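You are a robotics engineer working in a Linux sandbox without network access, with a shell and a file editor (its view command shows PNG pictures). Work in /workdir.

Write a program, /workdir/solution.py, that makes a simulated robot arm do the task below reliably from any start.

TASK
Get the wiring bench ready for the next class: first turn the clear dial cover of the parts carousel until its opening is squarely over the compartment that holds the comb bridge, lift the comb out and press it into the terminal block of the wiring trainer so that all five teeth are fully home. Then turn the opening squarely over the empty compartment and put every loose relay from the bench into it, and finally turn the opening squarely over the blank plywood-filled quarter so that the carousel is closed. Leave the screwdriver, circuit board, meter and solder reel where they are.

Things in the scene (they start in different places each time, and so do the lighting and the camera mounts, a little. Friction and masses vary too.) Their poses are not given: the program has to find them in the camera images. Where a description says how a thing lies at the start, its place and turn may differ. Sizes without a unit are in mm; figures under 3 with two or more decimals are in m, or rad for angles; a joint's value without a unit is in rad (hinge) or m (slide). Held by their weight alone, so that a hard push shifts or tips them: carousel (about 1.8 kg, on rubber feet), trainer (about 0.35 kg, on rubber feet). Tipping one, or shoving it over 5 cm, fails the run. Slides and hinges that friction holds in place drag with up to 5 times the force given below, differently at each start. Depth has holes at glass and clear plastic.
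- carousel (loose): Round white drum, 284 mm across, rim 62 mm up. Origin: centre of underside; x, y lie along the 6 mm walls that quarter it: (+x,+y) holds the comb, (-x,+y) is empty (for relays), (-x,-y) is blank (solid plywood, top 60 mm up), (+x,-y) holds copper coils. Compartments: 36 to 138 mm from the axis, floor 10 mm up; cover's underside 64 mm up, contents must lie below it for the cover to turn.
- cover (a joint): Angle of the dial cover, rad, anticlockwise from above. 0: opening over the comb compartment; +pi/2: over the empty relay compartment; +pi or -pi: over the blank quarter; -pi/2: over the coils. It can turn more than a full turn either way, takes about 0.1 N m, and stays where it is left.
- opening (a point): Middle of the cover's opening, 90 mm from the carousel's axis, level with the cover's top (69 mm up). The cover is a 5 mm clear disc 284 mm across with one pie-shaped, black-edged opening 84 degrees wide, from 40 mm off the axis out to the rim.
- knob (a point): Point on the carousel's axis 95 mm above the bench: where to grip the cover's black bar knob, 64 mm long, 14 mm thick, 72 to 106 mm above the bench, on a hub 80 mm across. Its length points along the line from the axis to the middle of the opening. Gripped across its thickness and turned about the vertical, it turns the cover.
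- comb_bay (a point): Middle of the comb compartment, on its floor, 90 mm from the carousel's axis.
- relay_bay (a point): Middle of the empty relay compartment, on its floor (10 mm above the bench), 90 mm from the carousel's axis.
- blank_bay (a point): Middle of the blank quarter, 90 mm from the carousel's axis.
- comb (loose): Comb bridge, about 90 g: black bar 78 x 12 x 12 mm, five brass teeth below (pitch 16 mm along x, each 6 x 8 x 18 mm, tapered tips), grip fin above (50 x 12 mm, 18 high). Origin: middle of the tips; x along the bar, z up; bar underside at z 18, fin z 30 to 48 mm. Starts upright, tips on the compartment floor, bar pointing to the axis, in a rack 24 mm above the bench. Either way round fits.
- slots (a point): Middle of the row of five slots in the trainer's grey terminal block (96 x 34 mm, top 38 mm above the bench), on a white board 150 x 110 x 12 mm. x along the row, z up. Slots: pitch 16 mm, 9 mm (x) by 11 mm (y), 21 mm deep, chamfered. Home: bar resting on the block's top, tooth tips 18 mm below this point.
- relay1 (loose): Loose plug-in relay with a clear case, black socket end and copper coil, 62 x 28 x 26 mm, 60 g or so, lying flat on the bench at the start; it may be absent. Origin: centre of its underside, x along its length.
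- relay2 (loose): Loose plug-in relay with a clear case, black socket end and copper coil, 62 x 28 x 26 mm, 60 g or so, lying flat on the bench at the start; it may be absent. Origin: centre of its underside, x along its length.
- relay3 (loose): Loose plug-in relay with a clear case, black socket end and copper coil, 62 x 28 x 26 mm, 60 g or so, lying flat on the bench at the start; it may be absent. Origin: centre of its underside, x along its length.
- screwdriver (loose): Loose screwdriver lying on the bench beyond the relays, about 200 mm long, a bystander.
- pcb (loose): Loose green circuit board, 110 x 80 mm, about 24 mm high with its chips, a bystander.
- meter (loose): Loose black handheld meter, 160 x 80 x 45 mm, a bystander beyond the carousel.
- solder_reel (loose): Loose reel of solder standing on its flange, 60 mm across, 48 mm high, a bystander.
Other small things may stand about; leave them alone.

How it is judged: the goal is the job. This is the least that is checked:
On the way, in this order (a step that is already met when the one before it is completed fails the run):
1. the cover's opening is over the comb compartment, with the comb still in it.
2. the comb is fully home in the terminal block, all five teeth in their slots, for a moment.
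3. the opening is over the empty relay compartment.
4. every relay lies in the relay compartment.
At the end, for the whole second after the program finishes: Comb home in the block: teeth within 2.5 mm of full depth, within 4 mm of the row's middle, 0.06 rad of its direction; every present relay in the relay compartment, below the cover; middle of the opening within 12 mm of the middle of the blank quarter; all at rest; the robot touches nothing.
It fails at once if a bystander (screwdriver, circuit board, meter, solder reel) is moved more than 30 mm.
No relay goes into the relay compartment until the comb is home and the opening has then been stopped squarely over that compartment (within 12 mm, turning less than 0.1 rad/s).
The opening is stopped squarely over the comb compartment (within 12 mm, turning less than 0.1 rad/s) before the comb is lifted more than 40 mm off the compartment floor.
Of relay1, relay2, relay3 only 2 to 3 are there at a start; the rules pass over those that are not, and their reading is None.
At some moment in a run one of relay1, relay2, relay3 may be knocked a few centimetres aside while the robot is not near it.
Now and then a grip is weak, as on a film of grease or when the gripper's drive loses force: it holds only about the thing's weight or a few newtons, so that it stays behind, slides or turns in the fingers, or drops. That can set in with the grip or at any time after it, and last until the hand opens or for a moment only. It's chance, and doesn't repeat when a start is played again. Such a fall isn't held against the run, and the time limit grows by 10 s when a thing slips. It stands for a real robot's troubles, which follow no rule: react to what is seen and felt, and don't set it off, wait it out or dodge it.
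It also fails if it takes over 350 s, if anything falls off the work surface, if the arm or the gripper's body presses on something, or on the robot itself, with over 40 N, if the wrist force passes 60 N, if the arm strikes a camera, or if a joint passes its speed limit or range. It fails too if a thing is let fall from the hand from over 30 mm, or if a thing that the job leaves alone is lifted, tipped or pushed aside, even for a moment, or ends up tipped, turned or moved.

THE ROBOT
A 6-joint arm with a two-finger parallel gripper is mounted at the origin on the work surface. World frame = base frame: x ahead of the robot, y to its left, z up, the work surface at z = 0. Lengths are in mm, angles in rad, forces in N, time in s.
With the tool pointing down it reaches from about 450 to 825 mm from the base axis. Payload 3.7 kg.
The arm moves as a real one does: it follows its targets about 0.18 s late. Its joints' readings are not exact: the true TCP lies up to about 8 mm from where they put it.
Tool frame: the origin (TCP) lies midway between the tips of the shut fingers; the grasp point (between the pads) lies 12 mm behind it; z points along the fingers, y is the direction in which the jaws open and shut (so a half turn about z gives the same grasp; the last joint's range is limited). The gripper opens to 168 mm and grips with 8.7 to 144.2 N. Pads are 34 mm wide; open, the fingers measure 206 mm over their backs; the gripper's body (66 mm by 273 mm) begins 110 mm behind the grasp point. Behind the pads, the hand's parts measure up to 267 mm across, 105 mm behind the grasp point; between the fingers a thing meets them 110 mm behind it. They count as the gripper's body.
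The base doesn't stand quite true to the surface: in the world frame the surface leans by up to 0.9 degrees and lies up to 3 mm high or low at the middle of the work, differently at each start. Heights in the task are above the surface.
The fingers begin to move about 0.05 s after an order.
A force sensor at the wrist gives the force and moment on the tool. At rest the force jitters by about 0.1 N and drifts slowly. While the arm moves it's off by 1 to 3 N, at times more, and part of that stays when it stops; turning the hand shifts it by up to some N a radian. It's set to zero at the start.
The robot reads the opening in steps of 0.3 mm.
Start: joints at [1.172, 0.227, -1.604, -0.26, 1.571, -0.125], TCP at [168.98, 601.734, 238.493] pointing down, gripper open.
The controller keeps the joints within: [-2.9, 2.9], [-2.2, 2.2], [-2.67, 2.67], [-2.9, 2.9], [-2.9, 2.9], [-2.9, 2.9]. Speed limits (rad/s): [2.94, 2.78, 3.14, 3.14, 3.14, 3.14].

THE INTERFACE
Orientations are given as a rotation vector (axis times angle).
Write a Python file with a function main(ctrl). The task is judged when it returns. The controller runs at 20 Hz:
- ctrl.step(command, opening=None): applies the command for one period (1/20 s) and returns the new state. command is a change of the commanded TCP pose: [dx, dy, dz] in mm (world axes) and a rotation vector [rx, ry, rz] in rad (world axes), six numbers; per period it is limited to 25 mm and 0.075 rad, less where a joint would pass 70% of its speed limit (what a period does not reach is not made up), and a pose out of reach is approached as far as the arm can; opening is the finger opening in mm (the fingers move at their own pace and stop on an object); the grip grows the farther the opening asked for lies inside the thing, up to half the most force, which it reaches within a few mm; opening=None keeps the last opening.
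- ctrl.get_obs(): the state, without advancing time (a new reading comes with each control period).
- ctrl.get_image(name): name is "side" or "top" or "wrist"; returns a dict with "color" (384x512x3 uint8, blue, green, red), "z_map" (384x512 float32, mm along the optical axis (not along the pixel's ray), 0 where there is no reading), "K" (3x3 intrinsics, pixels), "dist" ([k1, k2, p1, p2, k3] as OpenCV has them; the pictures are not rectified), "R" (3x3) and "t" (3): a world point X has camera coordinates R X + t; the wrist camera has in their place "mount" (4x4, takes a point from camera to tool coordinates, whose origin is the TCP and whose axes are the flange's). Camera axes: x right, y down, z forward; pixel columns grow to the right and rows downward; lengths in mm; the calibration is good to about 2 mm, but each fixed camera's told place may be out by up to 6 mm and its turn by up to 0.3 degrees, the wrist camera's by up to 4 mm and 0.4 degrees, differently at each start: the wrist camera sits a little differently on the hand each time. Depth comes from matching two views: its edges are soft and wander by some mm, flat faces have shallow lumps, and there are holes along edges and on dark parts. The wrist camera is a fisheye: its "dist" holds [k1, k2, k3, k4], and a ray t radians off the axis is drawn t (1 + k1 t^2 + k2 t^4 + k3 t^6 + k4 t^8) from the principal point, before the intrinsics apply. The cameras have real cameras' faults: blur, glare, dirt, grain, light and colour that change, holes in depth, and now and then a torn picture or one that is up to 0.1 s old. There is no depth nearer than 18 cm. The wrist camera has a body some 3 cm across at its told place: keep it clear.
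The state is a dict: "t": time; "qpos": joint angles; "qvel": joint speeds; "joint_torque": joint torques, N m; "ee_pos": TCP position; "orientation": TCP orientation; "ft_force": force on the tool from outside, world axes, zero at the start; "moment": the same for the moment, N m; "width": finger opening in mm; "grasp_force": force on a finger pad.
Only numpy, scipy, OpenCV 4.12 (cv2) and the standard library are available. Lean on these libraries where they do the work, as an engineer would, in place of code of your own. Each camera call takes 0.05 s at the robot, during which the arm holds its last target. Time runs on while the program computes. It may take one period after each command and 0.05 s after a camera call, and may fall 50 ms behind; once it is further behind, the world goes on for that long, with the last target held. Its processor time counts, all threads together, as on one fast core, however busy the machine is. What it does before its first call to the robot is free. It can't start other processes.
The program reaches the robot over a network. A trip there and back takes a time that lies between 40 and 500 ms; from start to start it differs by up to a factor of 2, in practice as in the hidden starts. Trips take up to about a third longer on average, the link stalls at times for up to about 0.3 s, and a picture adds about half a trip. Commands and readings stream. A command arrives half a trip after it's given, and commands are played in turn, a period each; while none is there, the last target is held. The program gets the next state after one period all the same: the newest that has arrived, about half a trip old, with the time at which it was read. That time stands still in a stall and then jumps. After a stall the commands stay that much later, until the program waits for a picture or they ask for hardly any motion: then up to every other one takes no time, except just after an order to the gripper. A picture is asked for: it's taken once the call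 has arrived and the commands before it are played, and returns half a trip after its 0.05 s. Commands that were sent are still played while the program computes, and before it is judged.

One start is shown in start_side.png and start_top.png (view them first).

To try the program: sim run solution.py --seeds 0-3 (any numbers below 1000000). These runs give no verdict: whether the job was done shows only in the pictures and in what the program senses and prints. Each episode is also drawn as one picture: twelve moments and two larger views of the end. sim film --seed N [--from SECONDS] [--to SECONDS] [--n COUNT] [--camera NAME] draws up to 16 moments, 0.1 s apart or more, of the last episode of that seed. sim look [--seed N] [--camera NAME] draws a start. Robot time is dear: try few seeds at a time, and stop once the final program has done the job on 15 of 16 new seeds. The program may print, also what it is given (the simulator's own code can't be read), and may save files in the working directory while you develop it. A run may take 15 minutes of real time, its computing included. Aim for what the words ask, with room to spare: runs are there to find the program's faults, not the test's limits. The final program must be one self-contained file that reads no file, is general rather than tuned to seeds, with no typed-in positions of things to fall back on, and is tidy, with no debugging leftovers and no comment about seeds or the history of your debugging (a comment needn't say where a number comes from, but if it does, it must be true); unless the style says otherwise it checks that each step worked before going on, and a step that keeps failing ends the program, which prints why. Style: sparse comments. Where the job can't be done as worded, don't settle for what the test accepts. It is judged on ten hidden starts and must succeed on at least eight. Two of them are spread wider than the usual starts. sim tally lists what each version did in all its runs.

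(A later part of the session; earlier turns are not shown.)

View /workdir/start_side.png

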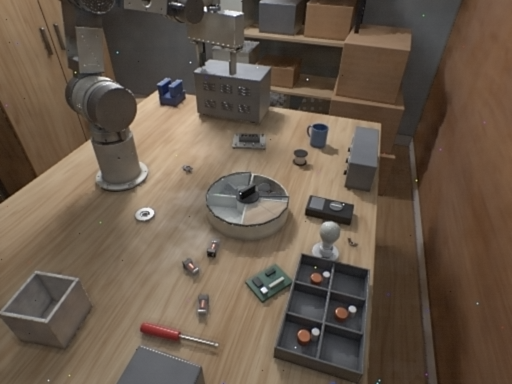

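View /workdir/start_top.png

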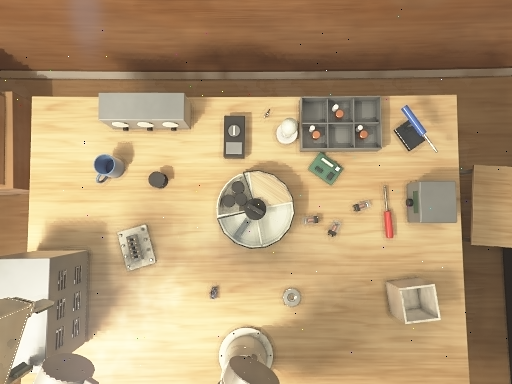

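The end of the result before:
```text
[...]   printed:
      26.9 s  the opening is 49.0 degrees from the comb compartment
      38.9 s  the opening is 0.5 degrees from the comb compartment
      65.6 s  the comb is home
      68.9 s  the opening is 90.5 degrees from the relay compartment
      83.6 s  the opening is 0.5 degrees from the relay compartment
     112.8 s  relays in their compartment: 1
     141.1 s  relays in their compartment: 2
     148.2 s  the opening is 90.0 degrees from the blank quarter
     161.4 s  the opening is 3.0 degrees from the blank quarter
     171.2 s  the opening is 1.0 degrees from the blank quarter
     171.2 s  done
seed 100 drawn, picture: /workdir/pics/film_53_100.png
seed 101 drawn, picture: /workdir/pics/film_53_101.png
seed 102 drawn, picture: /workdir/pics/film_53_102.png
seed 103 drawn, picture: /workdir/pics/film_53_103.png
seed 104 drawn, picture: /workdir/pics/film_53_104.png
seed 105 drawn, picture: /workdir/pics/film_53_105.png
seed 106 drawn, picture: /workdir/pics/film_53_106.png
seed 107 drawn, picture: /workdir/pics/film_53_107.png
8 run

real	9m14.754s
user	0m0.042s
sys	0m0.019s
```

```bash
cd /workdir; python3 -c "
import cv2,numpy as np
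I=[cv2.resize(cv2.imread(f'pics/film_53_{s}.png')[675:],None,fx=0.83,fy=0.83,interpolation=cv2.INTER_AREA) for s in range(100,108)]
cv2.imwrite('e1.png',np.vstack([np.hstack(I[i:i+2]) for i in range(0,8,2)]))"; time sim run solution.py --seeds 108-115
```

View /workdir/e1.png

```text
seed 108: ran (181.34 s, 3.98 s of it while the program computed)
  peaks (forces smoothed over 0.04 s; joint_speed as a share of its limit): {'wrist_N': 24.07, 'joint_speed': 0.36}
  printed:
      28.6 s  the opening is 84.5 degrees from the comb compartment
      44.5 s  the opening is 1.0 degrees from the comb compartment
      51.7 s  the grip on the comb failed
      81.8 s  the comb is home
      85.6 s  the opening is 90.0 degrees from the relay compartment
      98.9 s  the opening is 0.5 degrees from the relay compartment
     128.7 s  relays in their compartment: 1
     156.2 s  relays in their compartment: 2
     163.8 s  the opening is 90.5 degrees from the blank quarter
     179.8 s  the opening is 0.0 degrees from the blank quarter
     179.8 s  done
seed 109: ran (200.67 s, 4.05 s of it while the program computed)
  peaks (forces smoothed over 0.04 s; joint_speed as a share of its limit): {'wrist_N': 21.23, 'joint_speed': 0.45}
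  printed:
      32.0 s  the opening is 175.5 degrees from the comb compartment
      50.2 s  the opening is 19.0 degrees from the comb compartment
      63.3 s  the opening is 0.5 degrees from the comb compartment
      93.0 s  the comb is home
      97.0 s  the opening is 90.5 degrees from the relay compartment
     110.6 s  the opening is 0.5 degrees from the relay compartment
     142.8 s  relays in their compartment: 1
     176.0 s  relays in their compartment: 2
     183.3 s  the opening is 90.0 degrees from the blank quarter
     199.0 s  the opening is 0.5 degrees from the blank quarter
     199.0 s  done
seed 110: ran (187.22 s, 4.08 s of it while the program computed)
  peaks (forces smoothed over 0.04 s; joint_speed as a share of its limit): {'wrist_N': 16.94, 'joint_speed': 0.44}
  printed:
      28.8 s  the opening is 159.0 degrees from the comb compartment
      44.7 s  the opening is 0.0 degrees from the comb compartment
      73.0 s  the comb is home
      76.8 s  the opening is 90.0 degrees from the relay compartment
      89.6 s  the opening is 0.0 degrees from the relay compartment
     117.2 s  relays in their compartment: 1
     143.0 s  relays in their compartment: 2
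     170.7 s  relays in their compartment: 3
     173.2 s  the opening is 90.0 degrees from the blank quarter
     185.7 s  the opening is 0.0 degrees from the blank quarter
     185.7 s  done
seed 111: ran (245.55 s, 4.74 s of it while the program computed)
  peaks (forces smoothed over 0.04 s; joint_speed as a share of its limit): {'wrist_N': 16.07, 'joint_speed': 0.36}
  printed:
      31.9 s  the opening is 164.0 degrees from the comb compartment
      50.6 s  the opening is 0.5 degrees from the comb compartment
      83.5 s  the comb is home
      87.2 s  the opening is 89.5 degrees from the relay compartment
     101.8 s  the opening is 0.0 degrees from the relay compartment
     134.4 s  relays in their compartment: 1
     144.4 s  the grip on a relay failed
     174.3 s  relays in their compartment: 2
     185.4 s  setting a relay down to grip it anew
     227.0 s  relays in their compartment: 3
     229.8 s  the opening is 90.0 degrees from the blank quarter
     243.9 s  the opening is 0.0 degrees from the blank quarter
     243.9 s  done
seed 112: ran (206.76 s, 4.76 s of it while the program computed)
  peaks (forces smoothed over 0.04 s; joint_speed as a share of its limit): {'wrist_N': 19.91, 'joint_speed': 0.39}
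  printed:
      30.7 s  the opening is 107.0 degrees from the comb compartment
      45.6 s  the opening is 0.5 degrees from the comb compartment
      76.3 s  the comb is home
      80.6 s  the opening is 90.0 degrees from the relay compartment
      94.0 s  the opening is 0.5 degrees from the relay compartment
     124.1 s  relays in their compartment: 1
     133.7 s  the grip on a relay failed
     161.6 s  relays in their compartment: 2
     189.0 s  relays in their compartment: 3
     191.6 s  the opening is 90.5 degrees from the blank quarter
     205.2 s  the opening is 1.0 degrees from the blank quarter
     205.2 s  done
seed 113: ran (184.85 s, 3.17 s of it while the program computed)
  peaks (forces smoothed over 0.04 s; joint_speed as a share of its limit): {'wrist_N': 31.95, 'joint_speed': 0.39}
  printed:
      27.2 s  the opening is 150.0 degrees from the comb compartment
      44.8 s  the opening is 0.0 degrees from the comb compartment
      73.7 s  the comb is home
      77.6 s  the opening is 90.0 degrees from the relay compartment
      91.5 s  the opening is 0.0 degrees from the relay compartment
     102.9 s  the grip on a relay failed
     126.9 s  relays in their compartment: 1
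     136.6 s  the grip on a relay failed
     163.2 s  relays in their compartment: 2
     169.9 s  the opening is 90.0 degrees from the blank quarter
     183.2 s  the opening is 0.5 degrees from the blank quarter
     183.2 s  done
seed 114: ran (198.88 s, 3.44 s of it while the program computed)
  peaks (forces smoothed over 0.04 s; joint_speed as a share of its limit): {'wrist_N': 22.43, 'joint_speed': 0.36}
  printed:
      27.1 s  the opening is 115.5 degrees from the comb compartment
      44.0 s  the opening is 0.5 degrees from the comb compartment
      71.7 s  the comb is home
      75.5 s  the opening is 90.5 degrees from the relay compartment
      88.7 s  the opening is 0.5 degrees from the relay compartment
     118.0 s  relays in their compartment: 1
     144.4 s  relays in their compartment: 2
     153.1 s  the grip on a relay failed
     181.1 s  relays in their compartment: 3
     183.7 s  the opening is 89.5 degrees from the blank quarter
     197.3 s  the opening is 0.5 degrees from the blank quarter
     197.3 s  done
seed 115: ran (174.83 s, 2.5 s of it while the program computed)
  peaks (forces smoothed over 0.04 s; joint_speed as a share of its limit): {'wrist_N': 21.07, 'joint_speed': 0.36}
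  printed:
      26.8 s  the opening is 154.0 degrees from the comb compartment
      44.3 s  the opening is 0.5 degrees from the comb compartment
      76.9 s  the comb is home
      80.5 s  the opening is 89.5 degrees from the relay compartment
      94.8 s  the opening is 0.5 degrees from the relay compartment
     124.6 s  relays in their compartment: 1
     152.2 s  relays in their compartment: 2
     159.2 s  the opening is 91.0 degrees from the blank quarter
     173.2 s  the opening is 0.0 degrees from the blank quarter
     173.2 s  done
seed 108 drawn, picture: /workdir/pics/film_61_108.png
seed 109 drawn, picture: /workdir/pics/film_61_109.png
seed 110 drawn, picture: /workdir/pics/film_61_110.png
seed 111 drawn, picture: /workdir/pics/film_61_111.png
seed 112 drawn, picture: /workdir/pics/film_61_112.png
seed 113 drawn, picture: /workdir/pics/film_61_113.png
seed 114 drawn, picture: /workdir/pics/film_61_114.png
seed 115 drawn, picture: /workdir/pics/film_61_115.png
8 run

real	8m20.268s
user	0m0.028s
sys	0m0.012s
```

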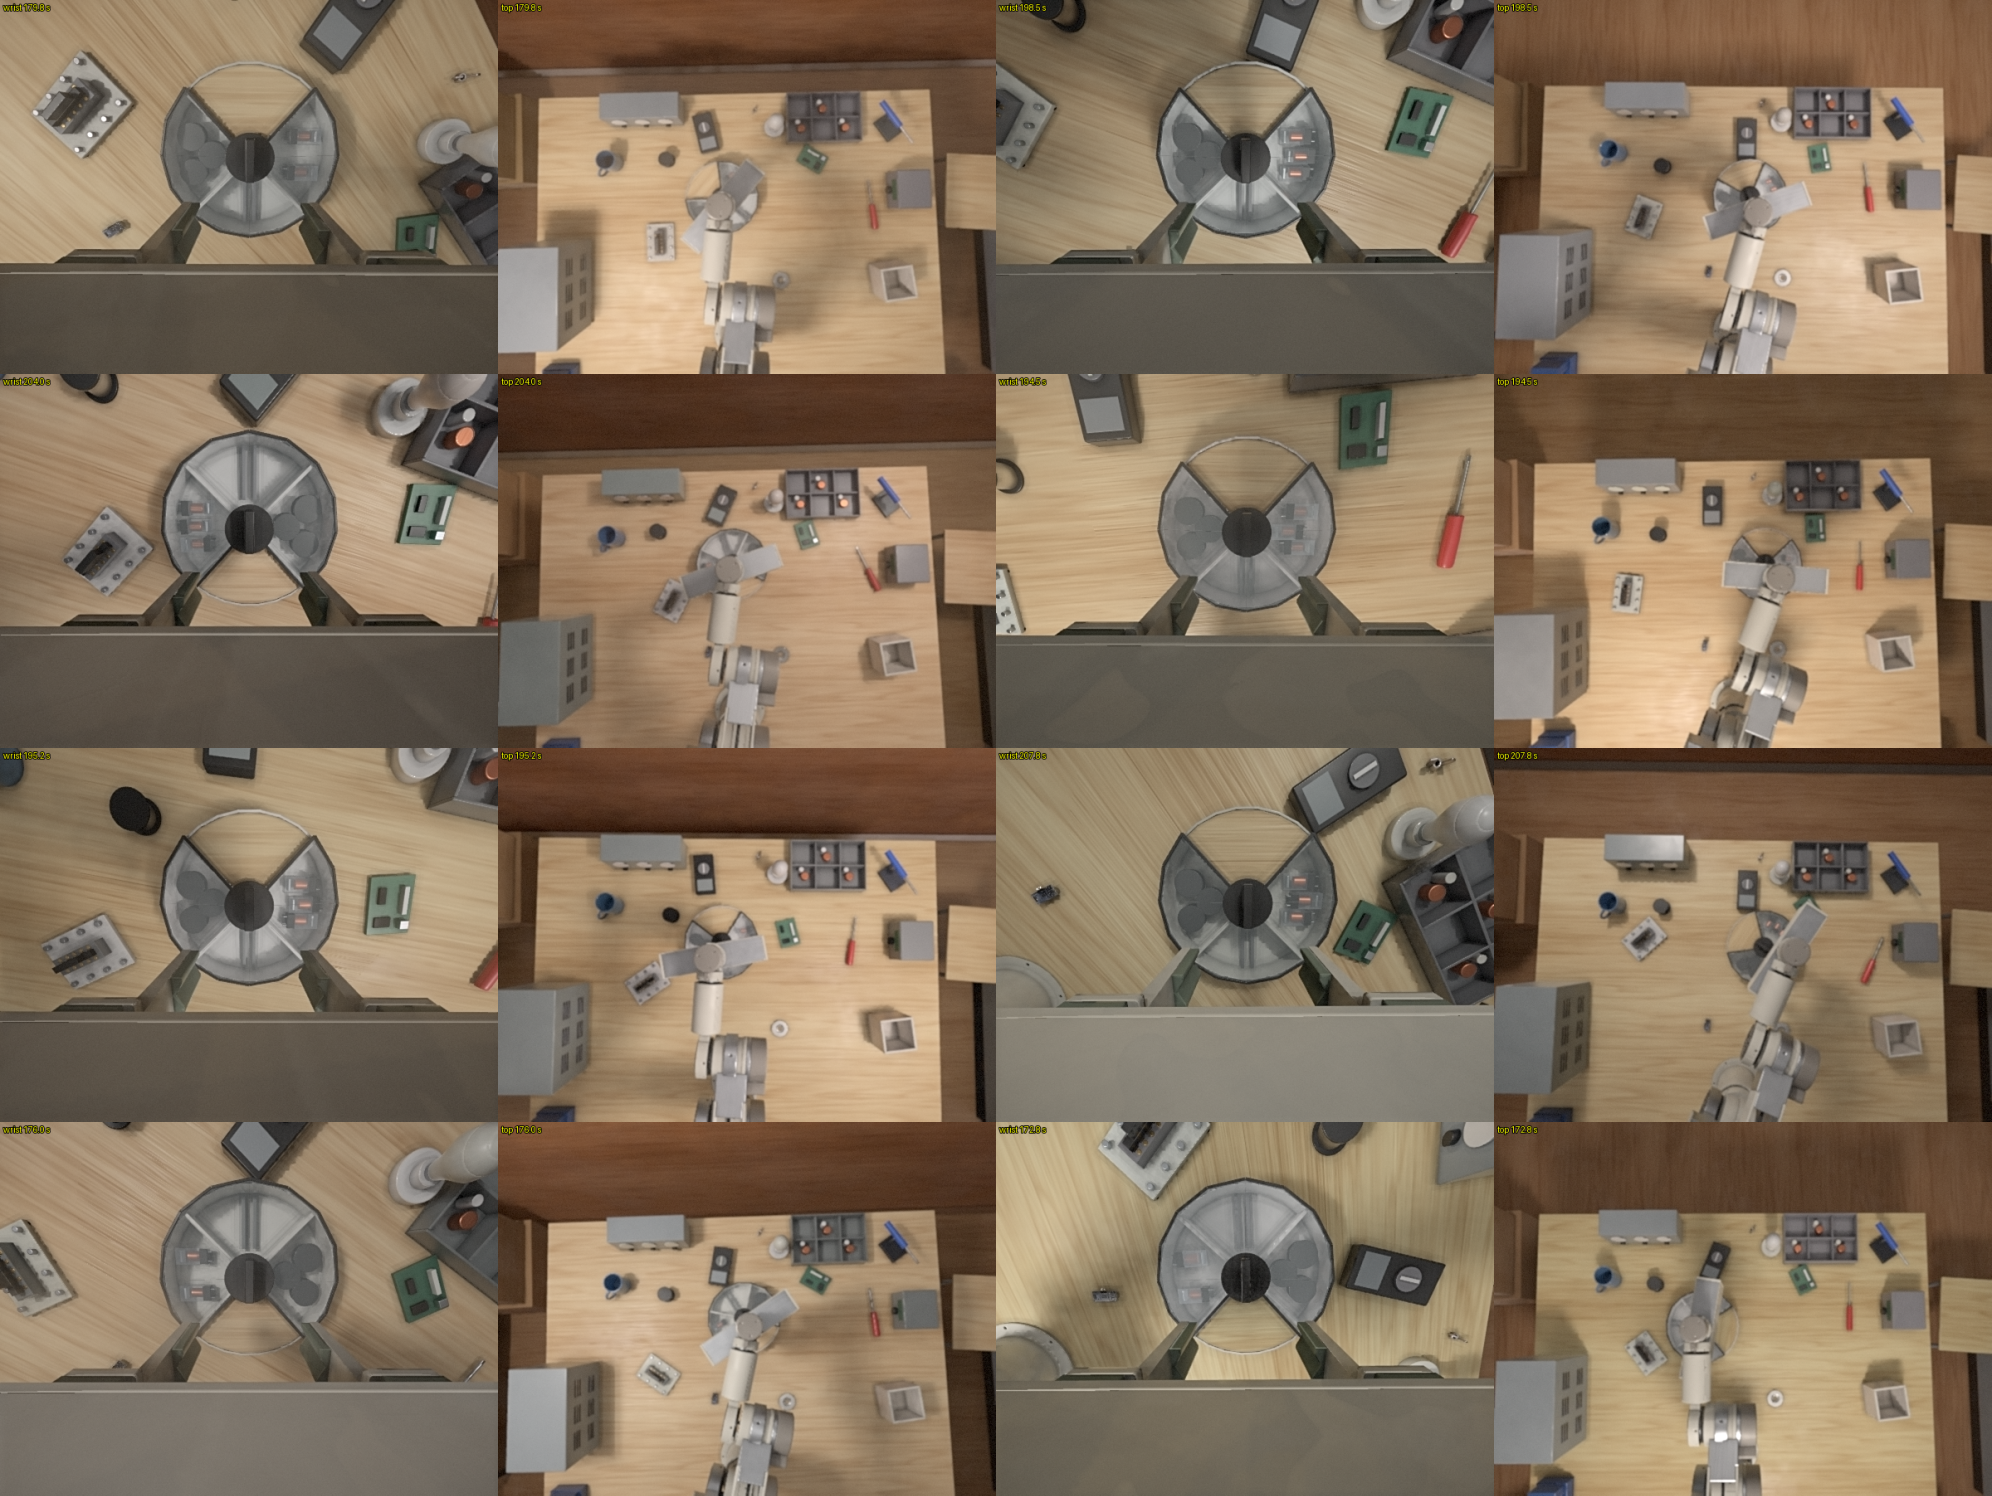

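```bash
cd /workdir; python3 -c "
import cv2,numpy as np
I=[cv2.resize(cv2.imread(f'pics/film_61_{s}.png')[675:],None,fx=0.83,fy=0.83,interpolation=cv2.INTER_AREA) for s in range(108,116)]
cv2.imwrite('e1.png',np.vstack([np.hstack(I[i:i+2]) for i in range(0,8,2)]))"; sim tally | tail -20; sim film --seed 111 --from 176 --to 206 --n 12 --camera wrist; grep -n "open(\|^import\|^from" solution.py
```

View /workdir/e1.png

```text
version 1, p0.py: 1 runs, on seeds 1; peak wrist force 2 N, highest fall 0 mm, largest shift of a thing to be left alone 0 mm
version 2, p1.py: 14 runs, on seeds 0-13; peak wrist force 0 N, highest fall 0 mm, largest shift of a thing to be left alone 0 mm
version 3, p2.py: 3 runs, on seeds 9-11; peak wrist force 22 N, highest fall 0 mm, largest shift of a thing to be left alone 0 mm
version 4, dev.py: 1 runs, on seeds 1; peak wrist force 60 N, highest fall 0 mm, largest shift of a thing to be left alone 0 mm
version 5, dev.py: 3 runs, on seeds 1-3; peak wrist force 30 N, highest fall 6 mm, largest shift of a thing to be left alone 0 mm
version 6, dev.py: 8 runs, on seeds 4-11; peak wrist force 41 N, highest fall 8 mm, largest shift of a thing to be left alone 0 mm
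version 7, dev.py: 8 runs, on seeds 12-19; peak wrist force 32 N, highest fall 8 mm, largest shift of a thing to be left alone 8 mm
version 8, dev.py: 2 runs, on seeds 17-18; peak wrist force 27 N, highest fall 12 mm, largest shift of a thing to be left alone 0 mm
version 9, dev.py: 2 runs, on seeds 3-4; peak wrist force 25 N, highest fall 8 mm, largest shift of a thing to be left alone 0 mm
version 10, dev.py: 2 runs, on seeds 3-4; peak wrist force 29 N, highest fall 2 mm, largest shift of a thing to be left alone 0 mm
version 11, dev.py: 1 runs, on seeds 3; peak wrist force 23 N, highest fall 4 mm, largest shift of a thing to be left alone 0 mm
version 12, solution.py as it stands: 16 runs, on seeds 100-115; peak wrist force 32 N, highest fall 8 mm, largest shift of a thing to be left alone 113 mm
picture: /workdir/pics/part_0_111.png
2:from collections import namedtuple
4:import cv2
5:import numpy as np
6:from scipy import ndimage, optimize
7:from scipy.spatial.transform import Rotation
```

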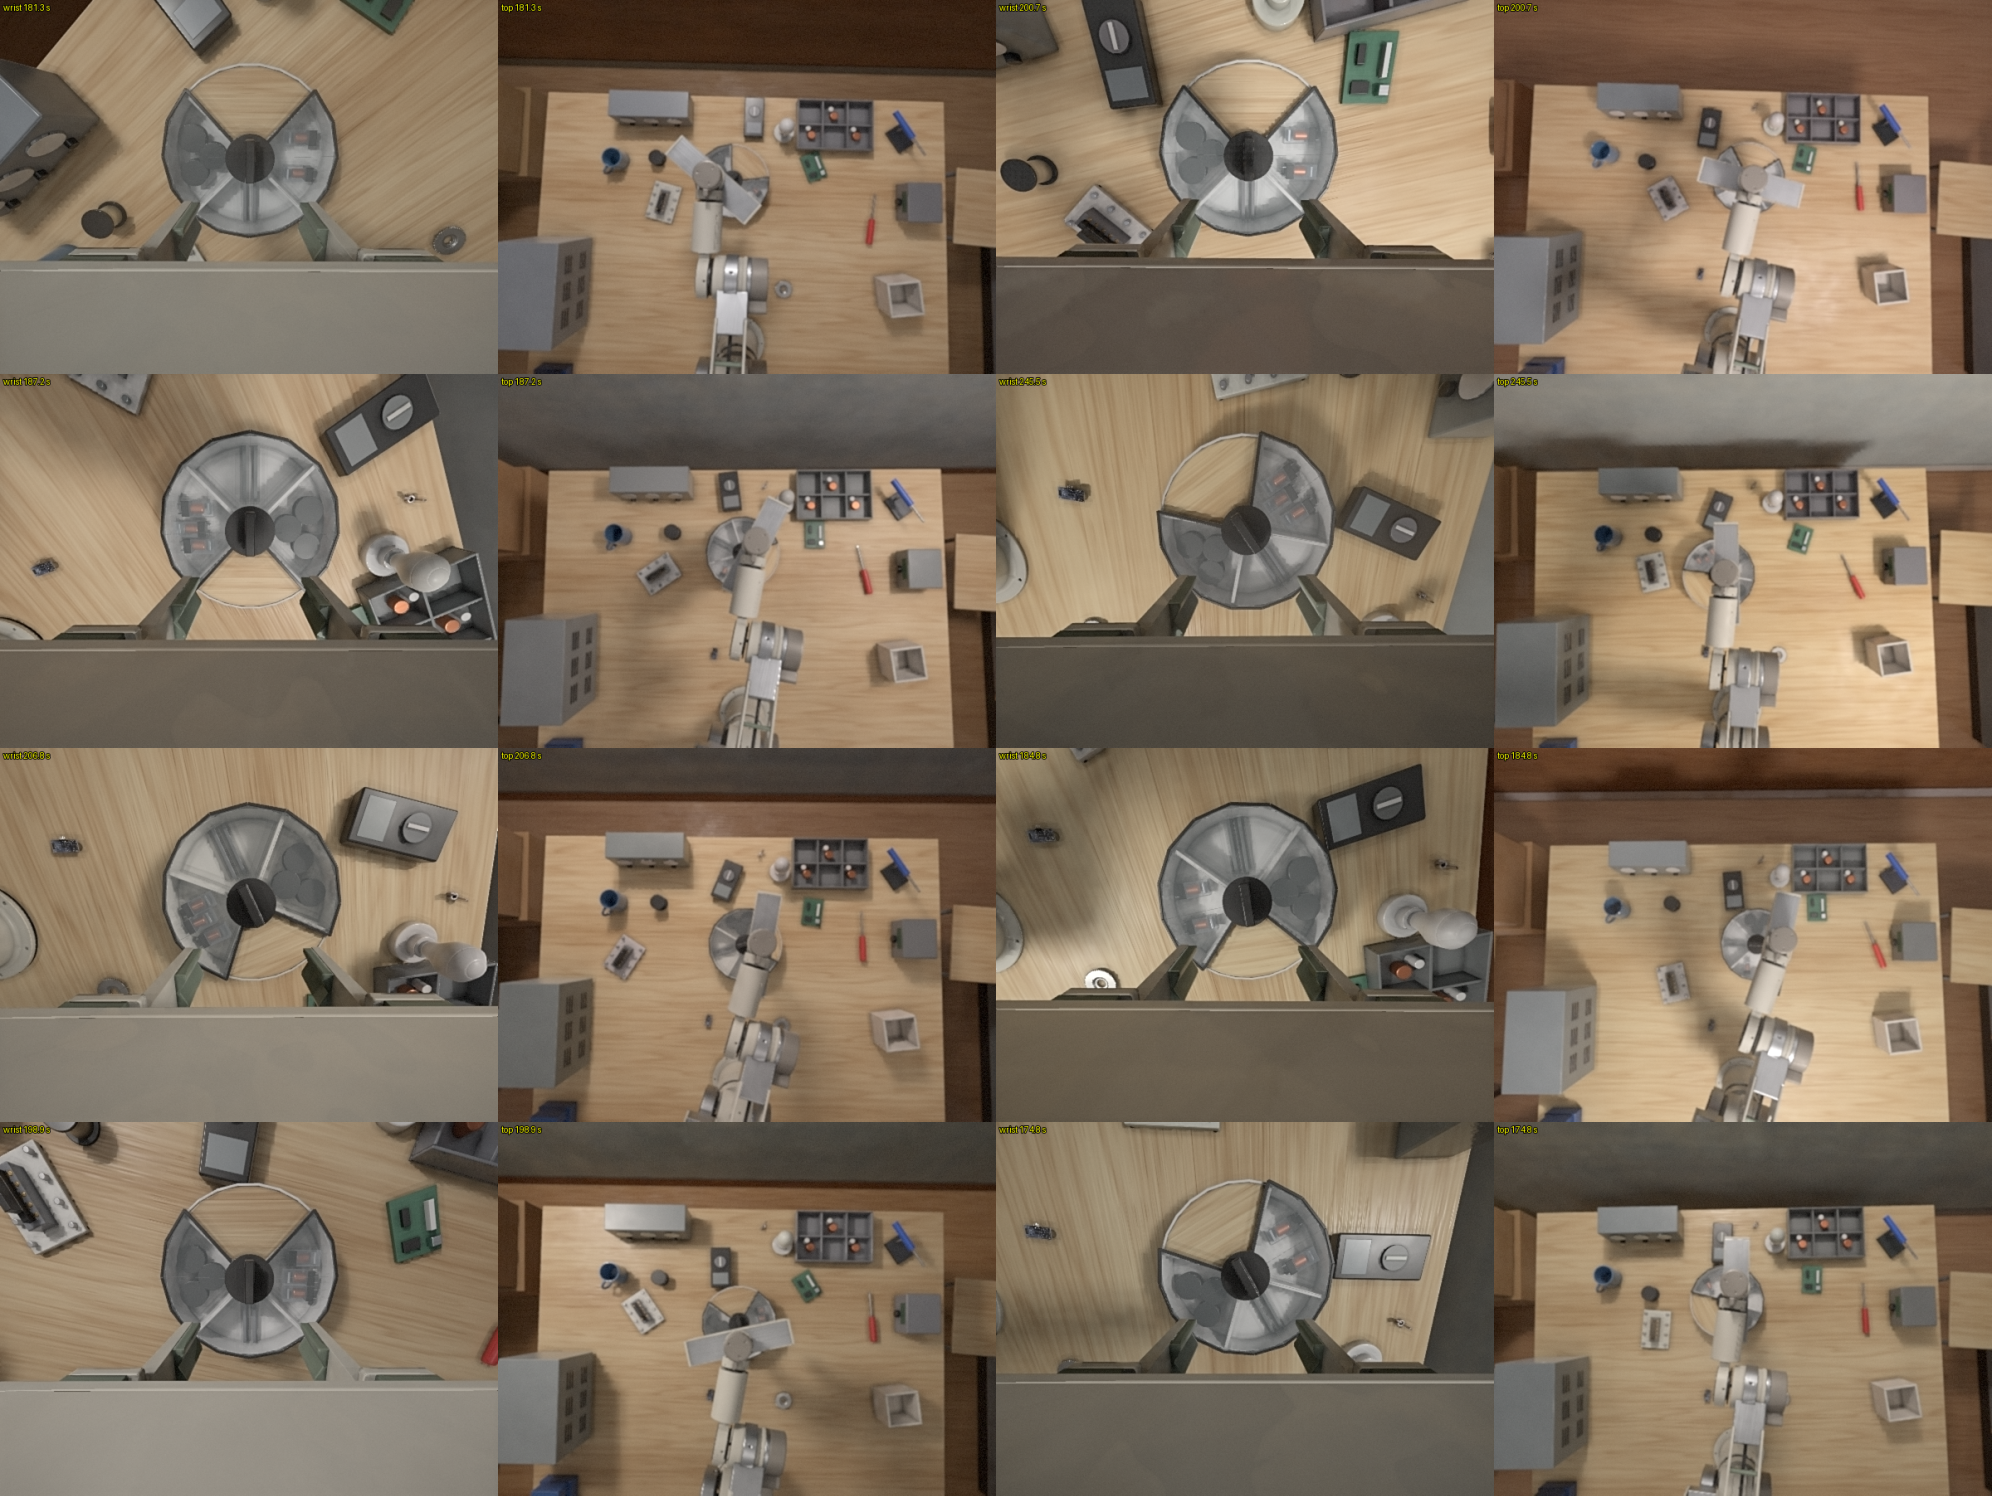

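```bash
cd /workdir; python3 - <<'E'
import cv2,numpy as np,glob
for name,seeds in(('e1',range(100,108)),('e2',range(108,116))):
    I=[]
    for s in seeds:
        f=cv2.imread(glob.glob(f'pics/film_[56]*_{s}.png')[0]); a=f[:225,:300]; b=f[450:675,900:1200]
        m=np.dstack([a.mean(2),a.mean(2),b.mean(2)]).astype(np.uint8)
        m=cv2.resize(m[40:,0:240],None,fx=2.08,fy=2.08,interpolation=cv2.INTER_CUBIC); cv2.putText(m,str(s),(5,25),0,0.8,(0,255,0),2); I.append(m)
    globals()[name]=I
A=e1+e2
cv2.imwrite('e1.png',np.vstack([np.hstack(A[i:i+4]) for i in range(0,16,4)]))
E
```

View /workdir/e1.png

View /workdir/pics/part_0_111.png

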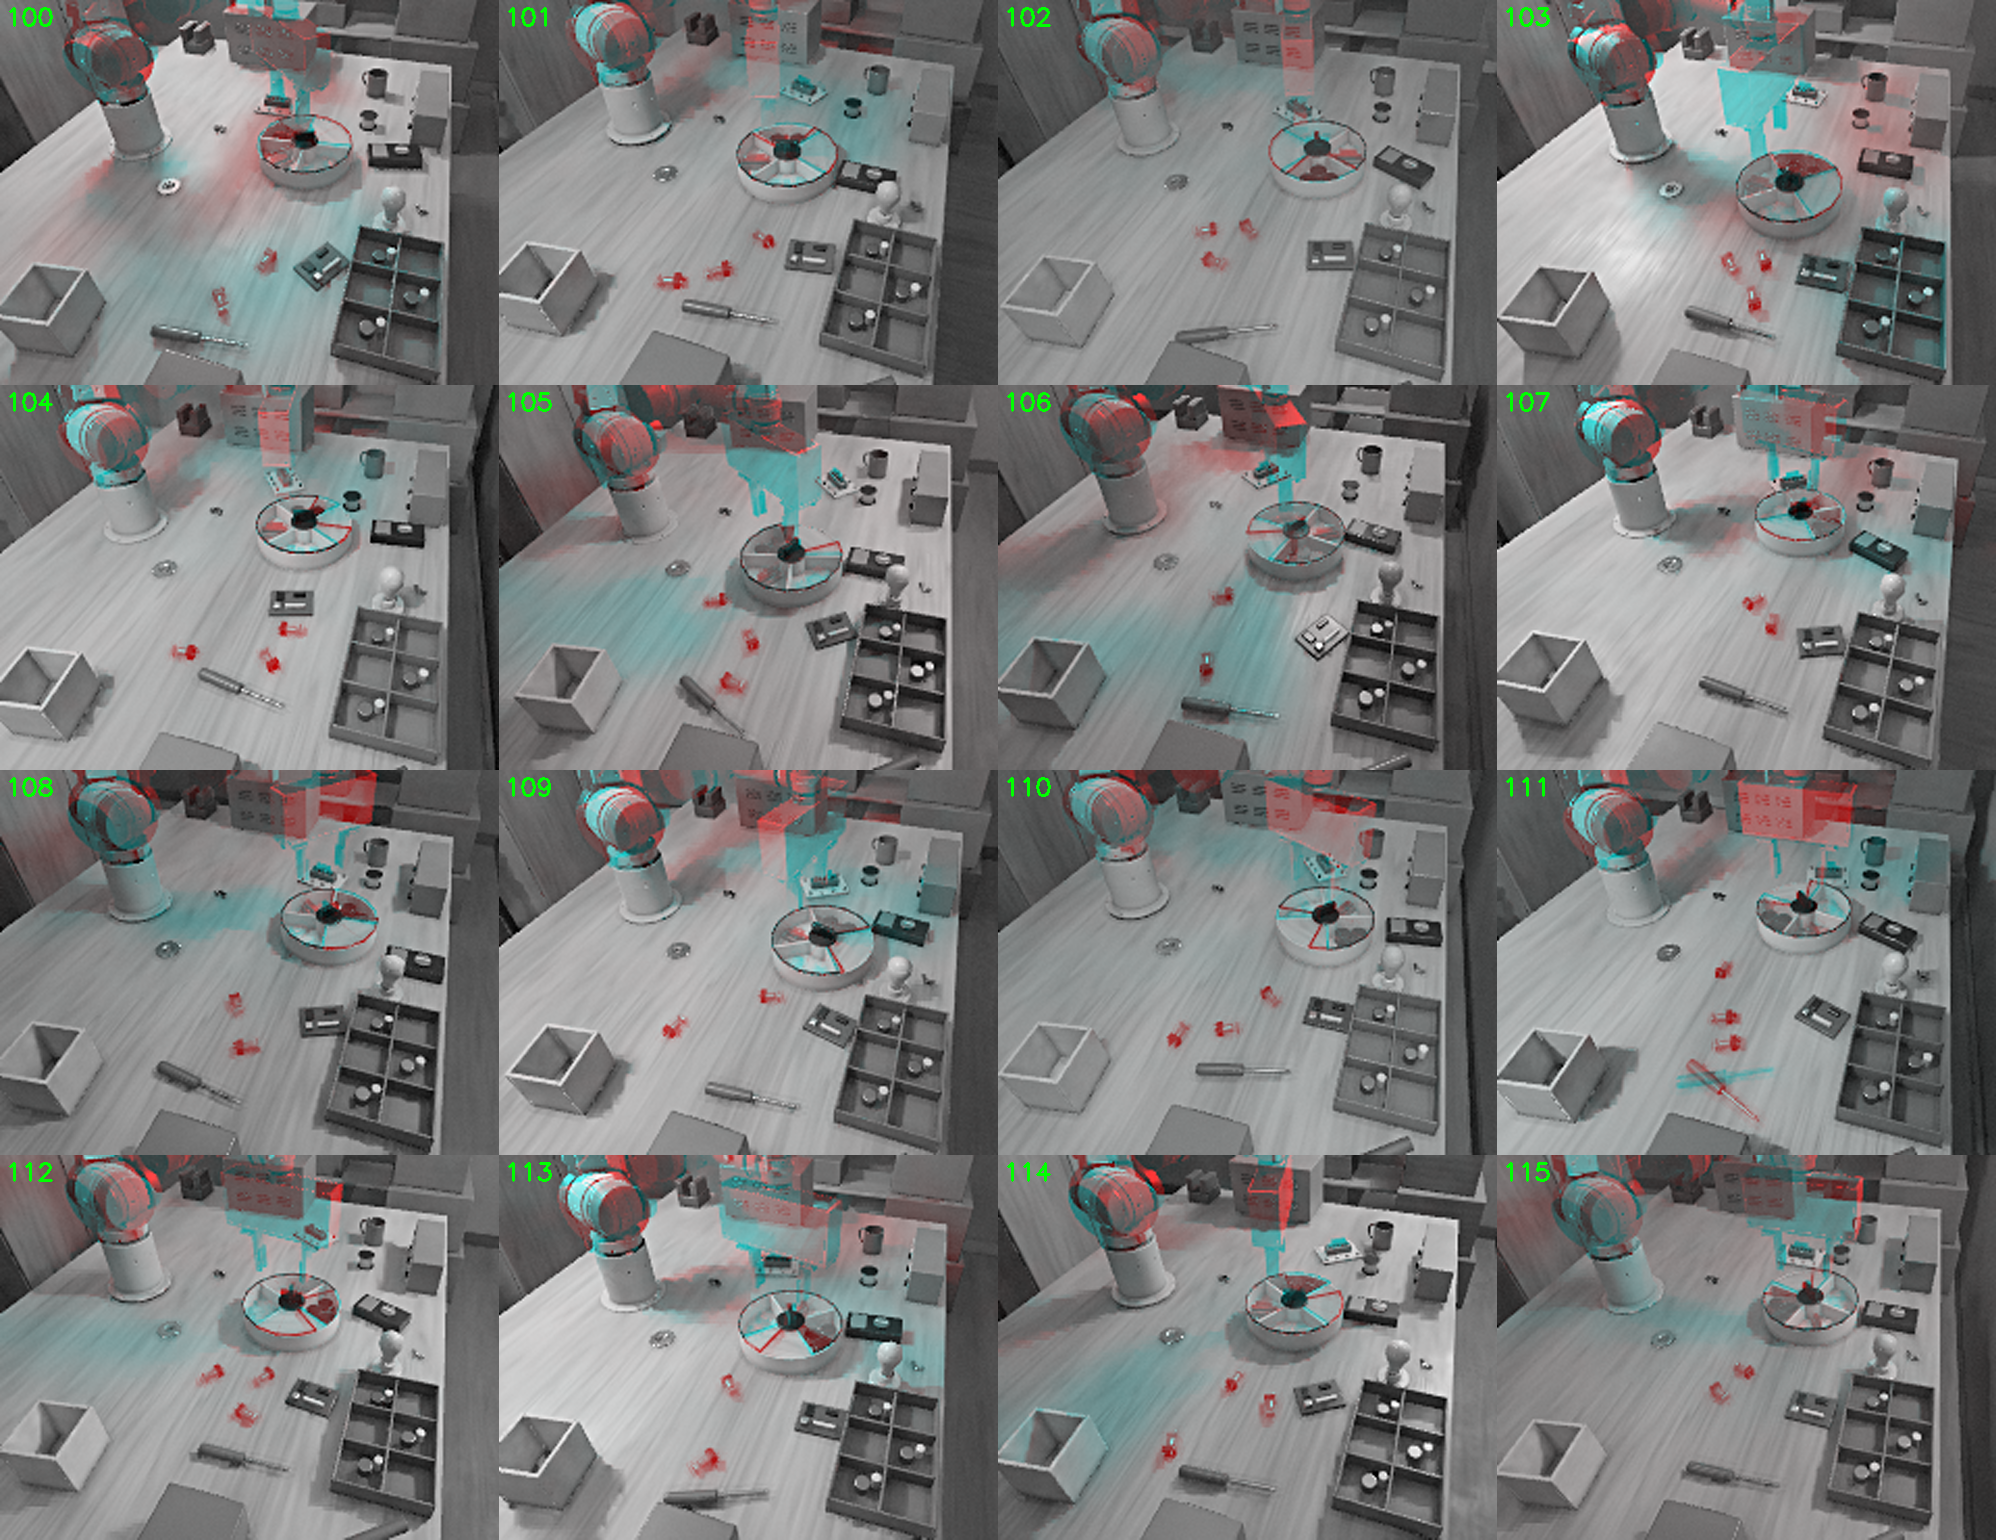

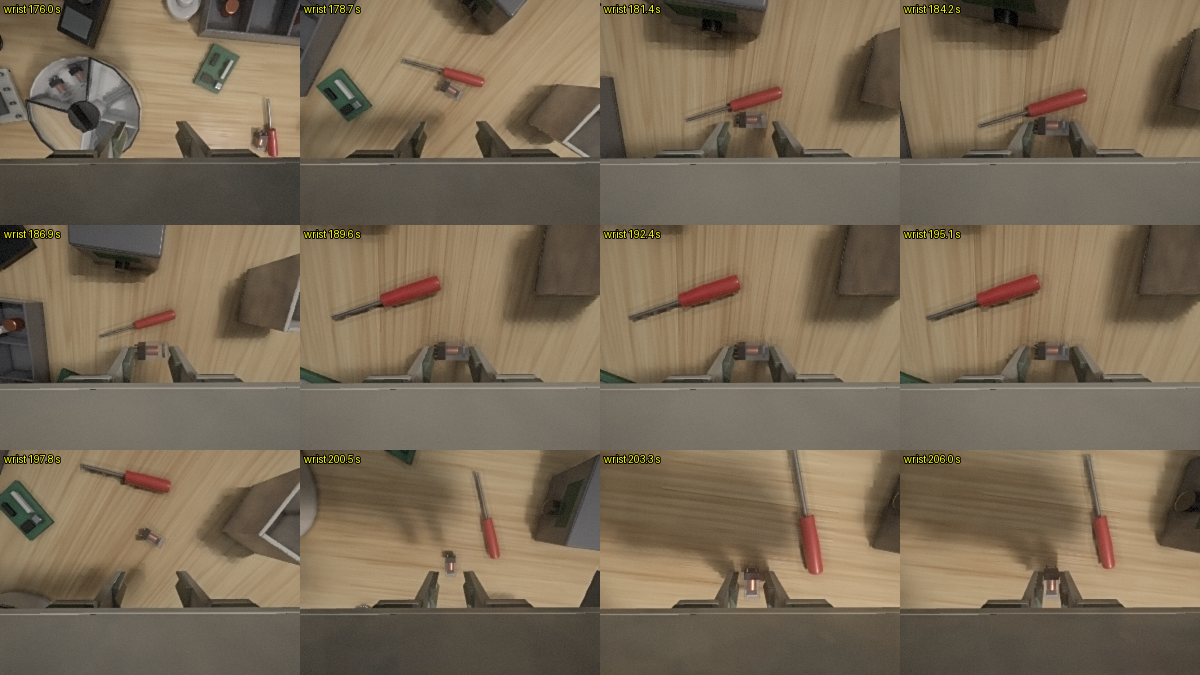

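```bash
cd /workdir; sim film --seed 111 --from 0 --to 180 --n 16 --camera top
```

```text
picture: /workdir/pics/part_1_111.png
```

View /workdir/pics/part_1_111.png

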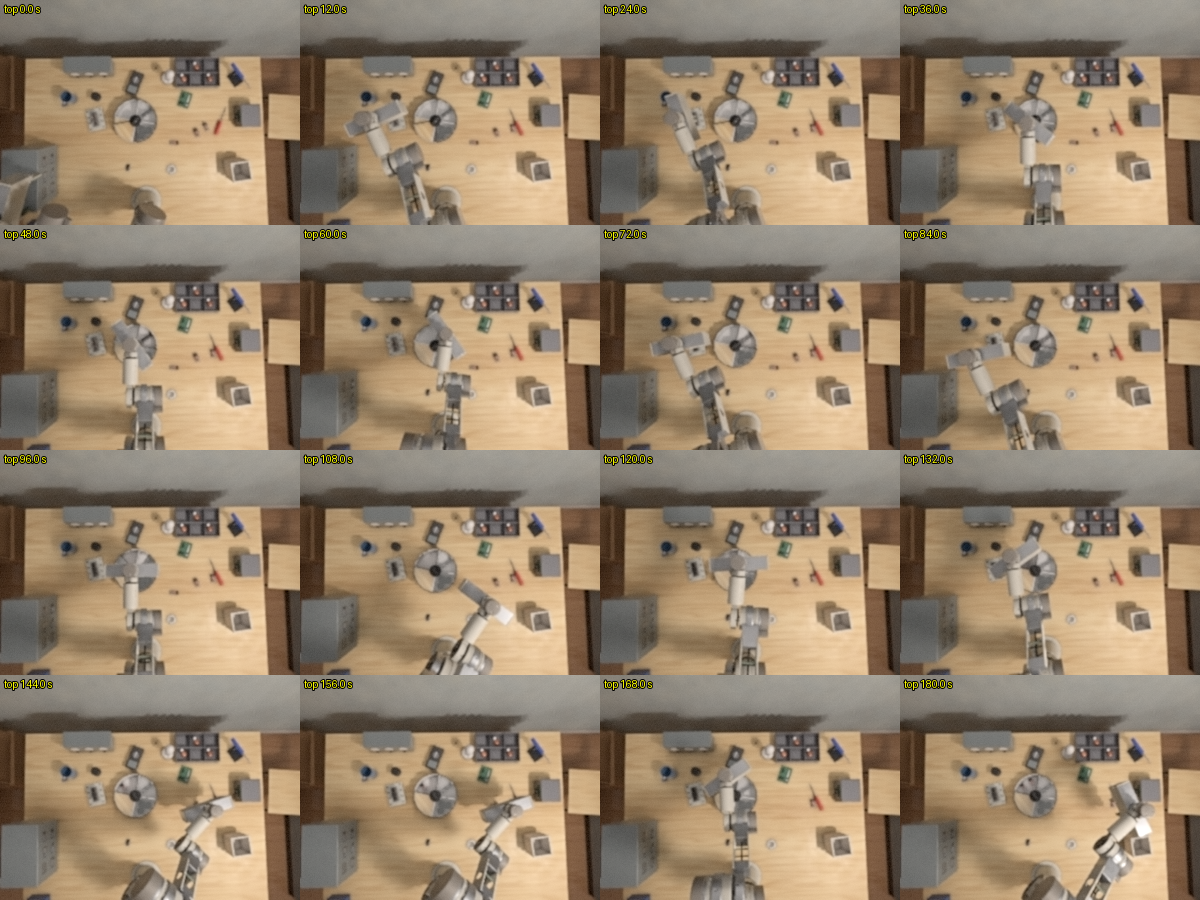

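```bash
cd /workdir; python3 - <<'E'
import cv2,numpy as np
A=[]
for s in range(12,20):
    f=cv2.imread(f'pics/film_38_{s}.png'); fr=[f[r*225:r*225+225,c*300:c*300+300].mean(2) for r in range(3) for c in range(4)]
    for a,b,t in((fr[0],fr[4],'start vs before relays'),(fr[4],fr[11],'before relays vs end')):
        m=np.dstack([a,a,b]).astype(np.uint8)[125:,50:200]
        m=cv2.resize(m,None,fx=3.3,fy=3.3,interpolation=cv2.INTER_CUBIC); cv2.putText(m,f'{s} {t}',(5,20),0,0.6,(0,255,0),2); A.append(m)
cv2.imwrite('e1.png',np.vstack([np.hstack(A[i:i+4]) for i in range(0,16,4)]))
E
```

View /workdir/e1.png

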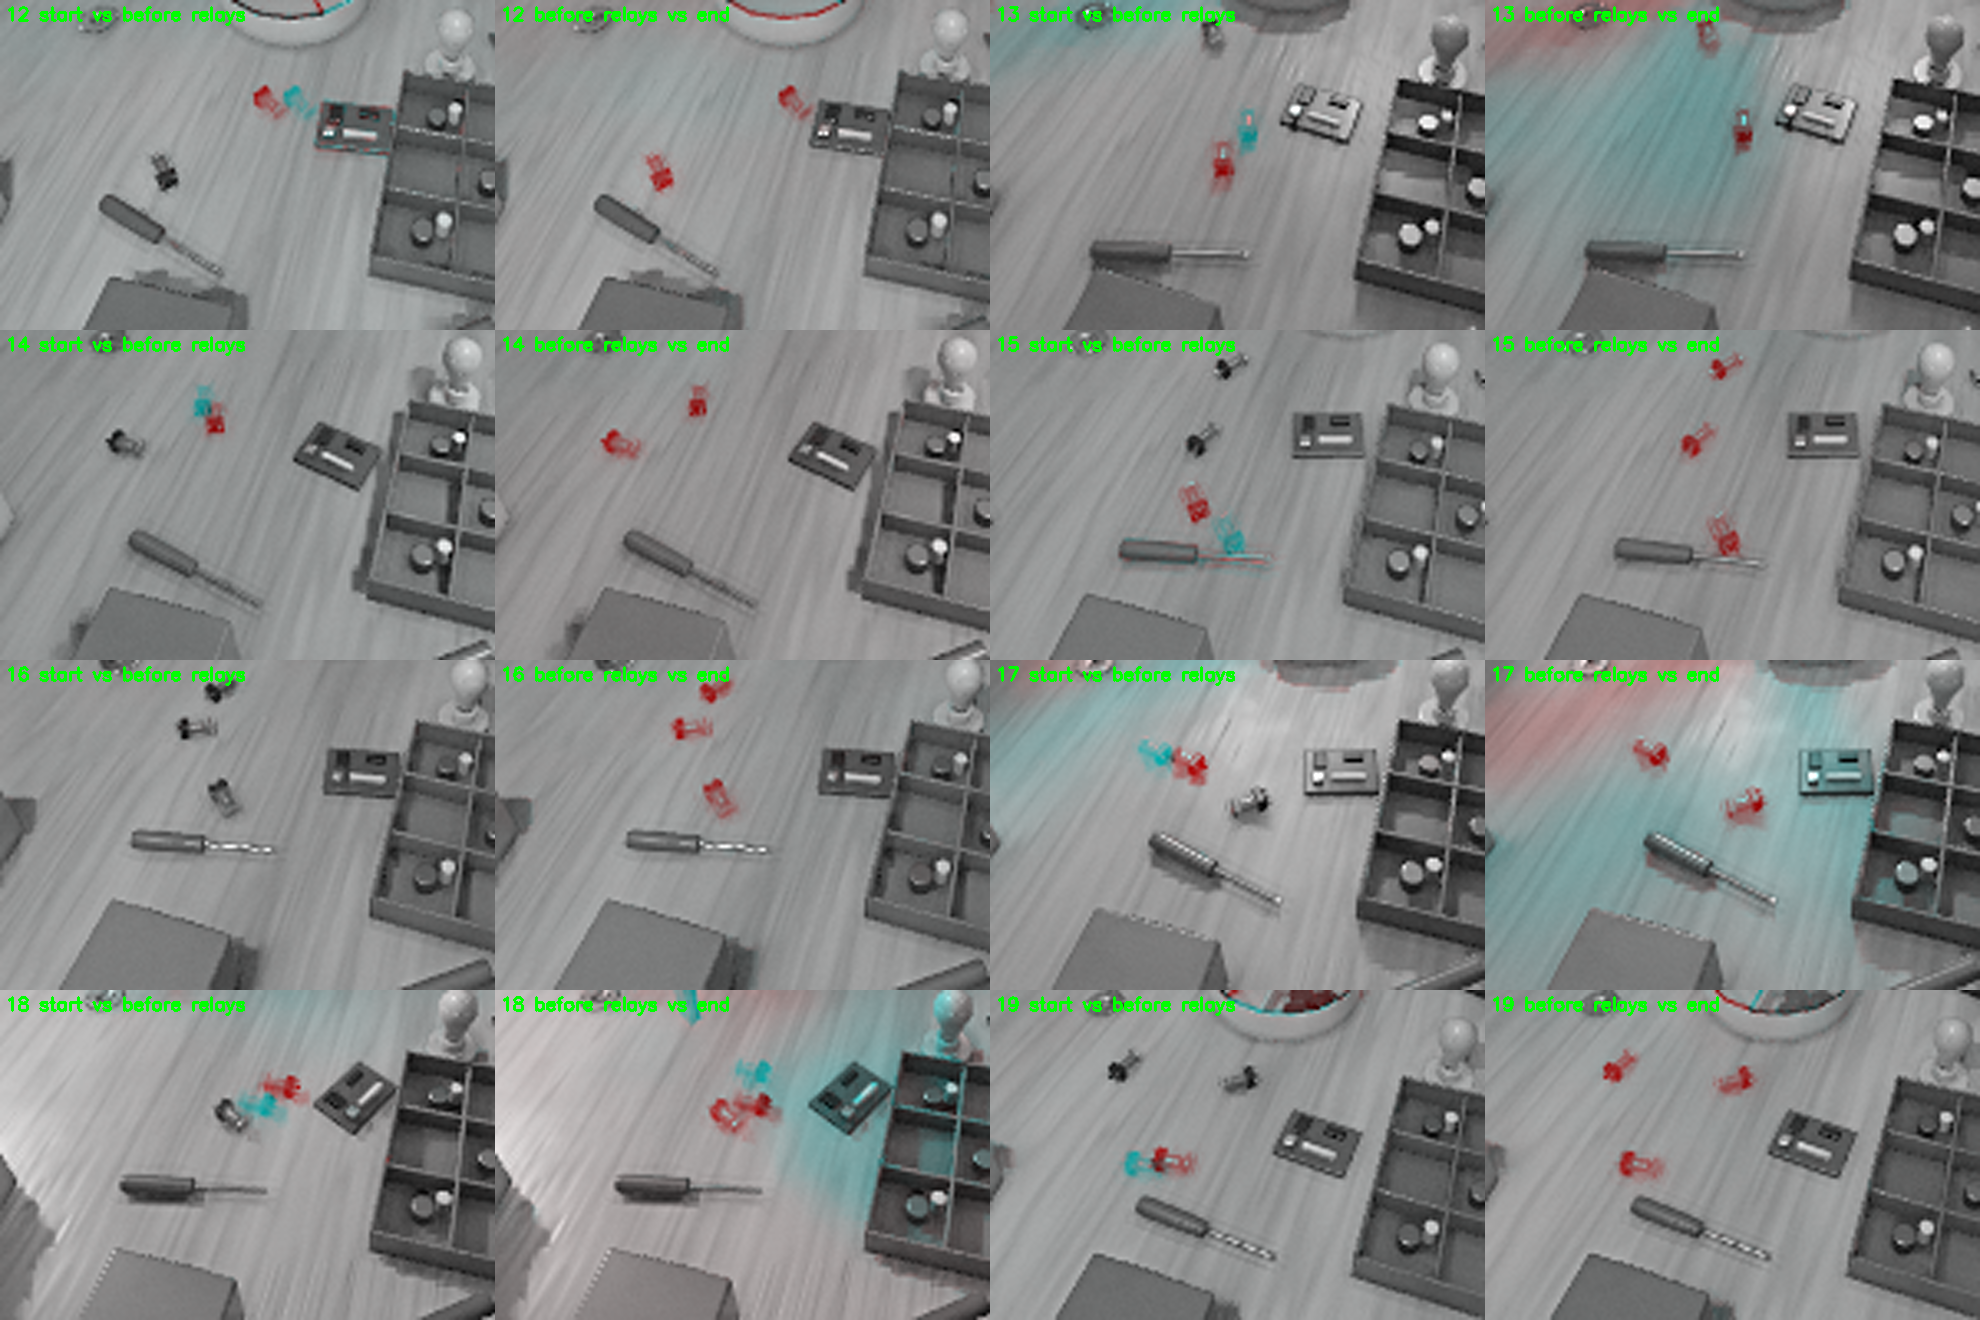

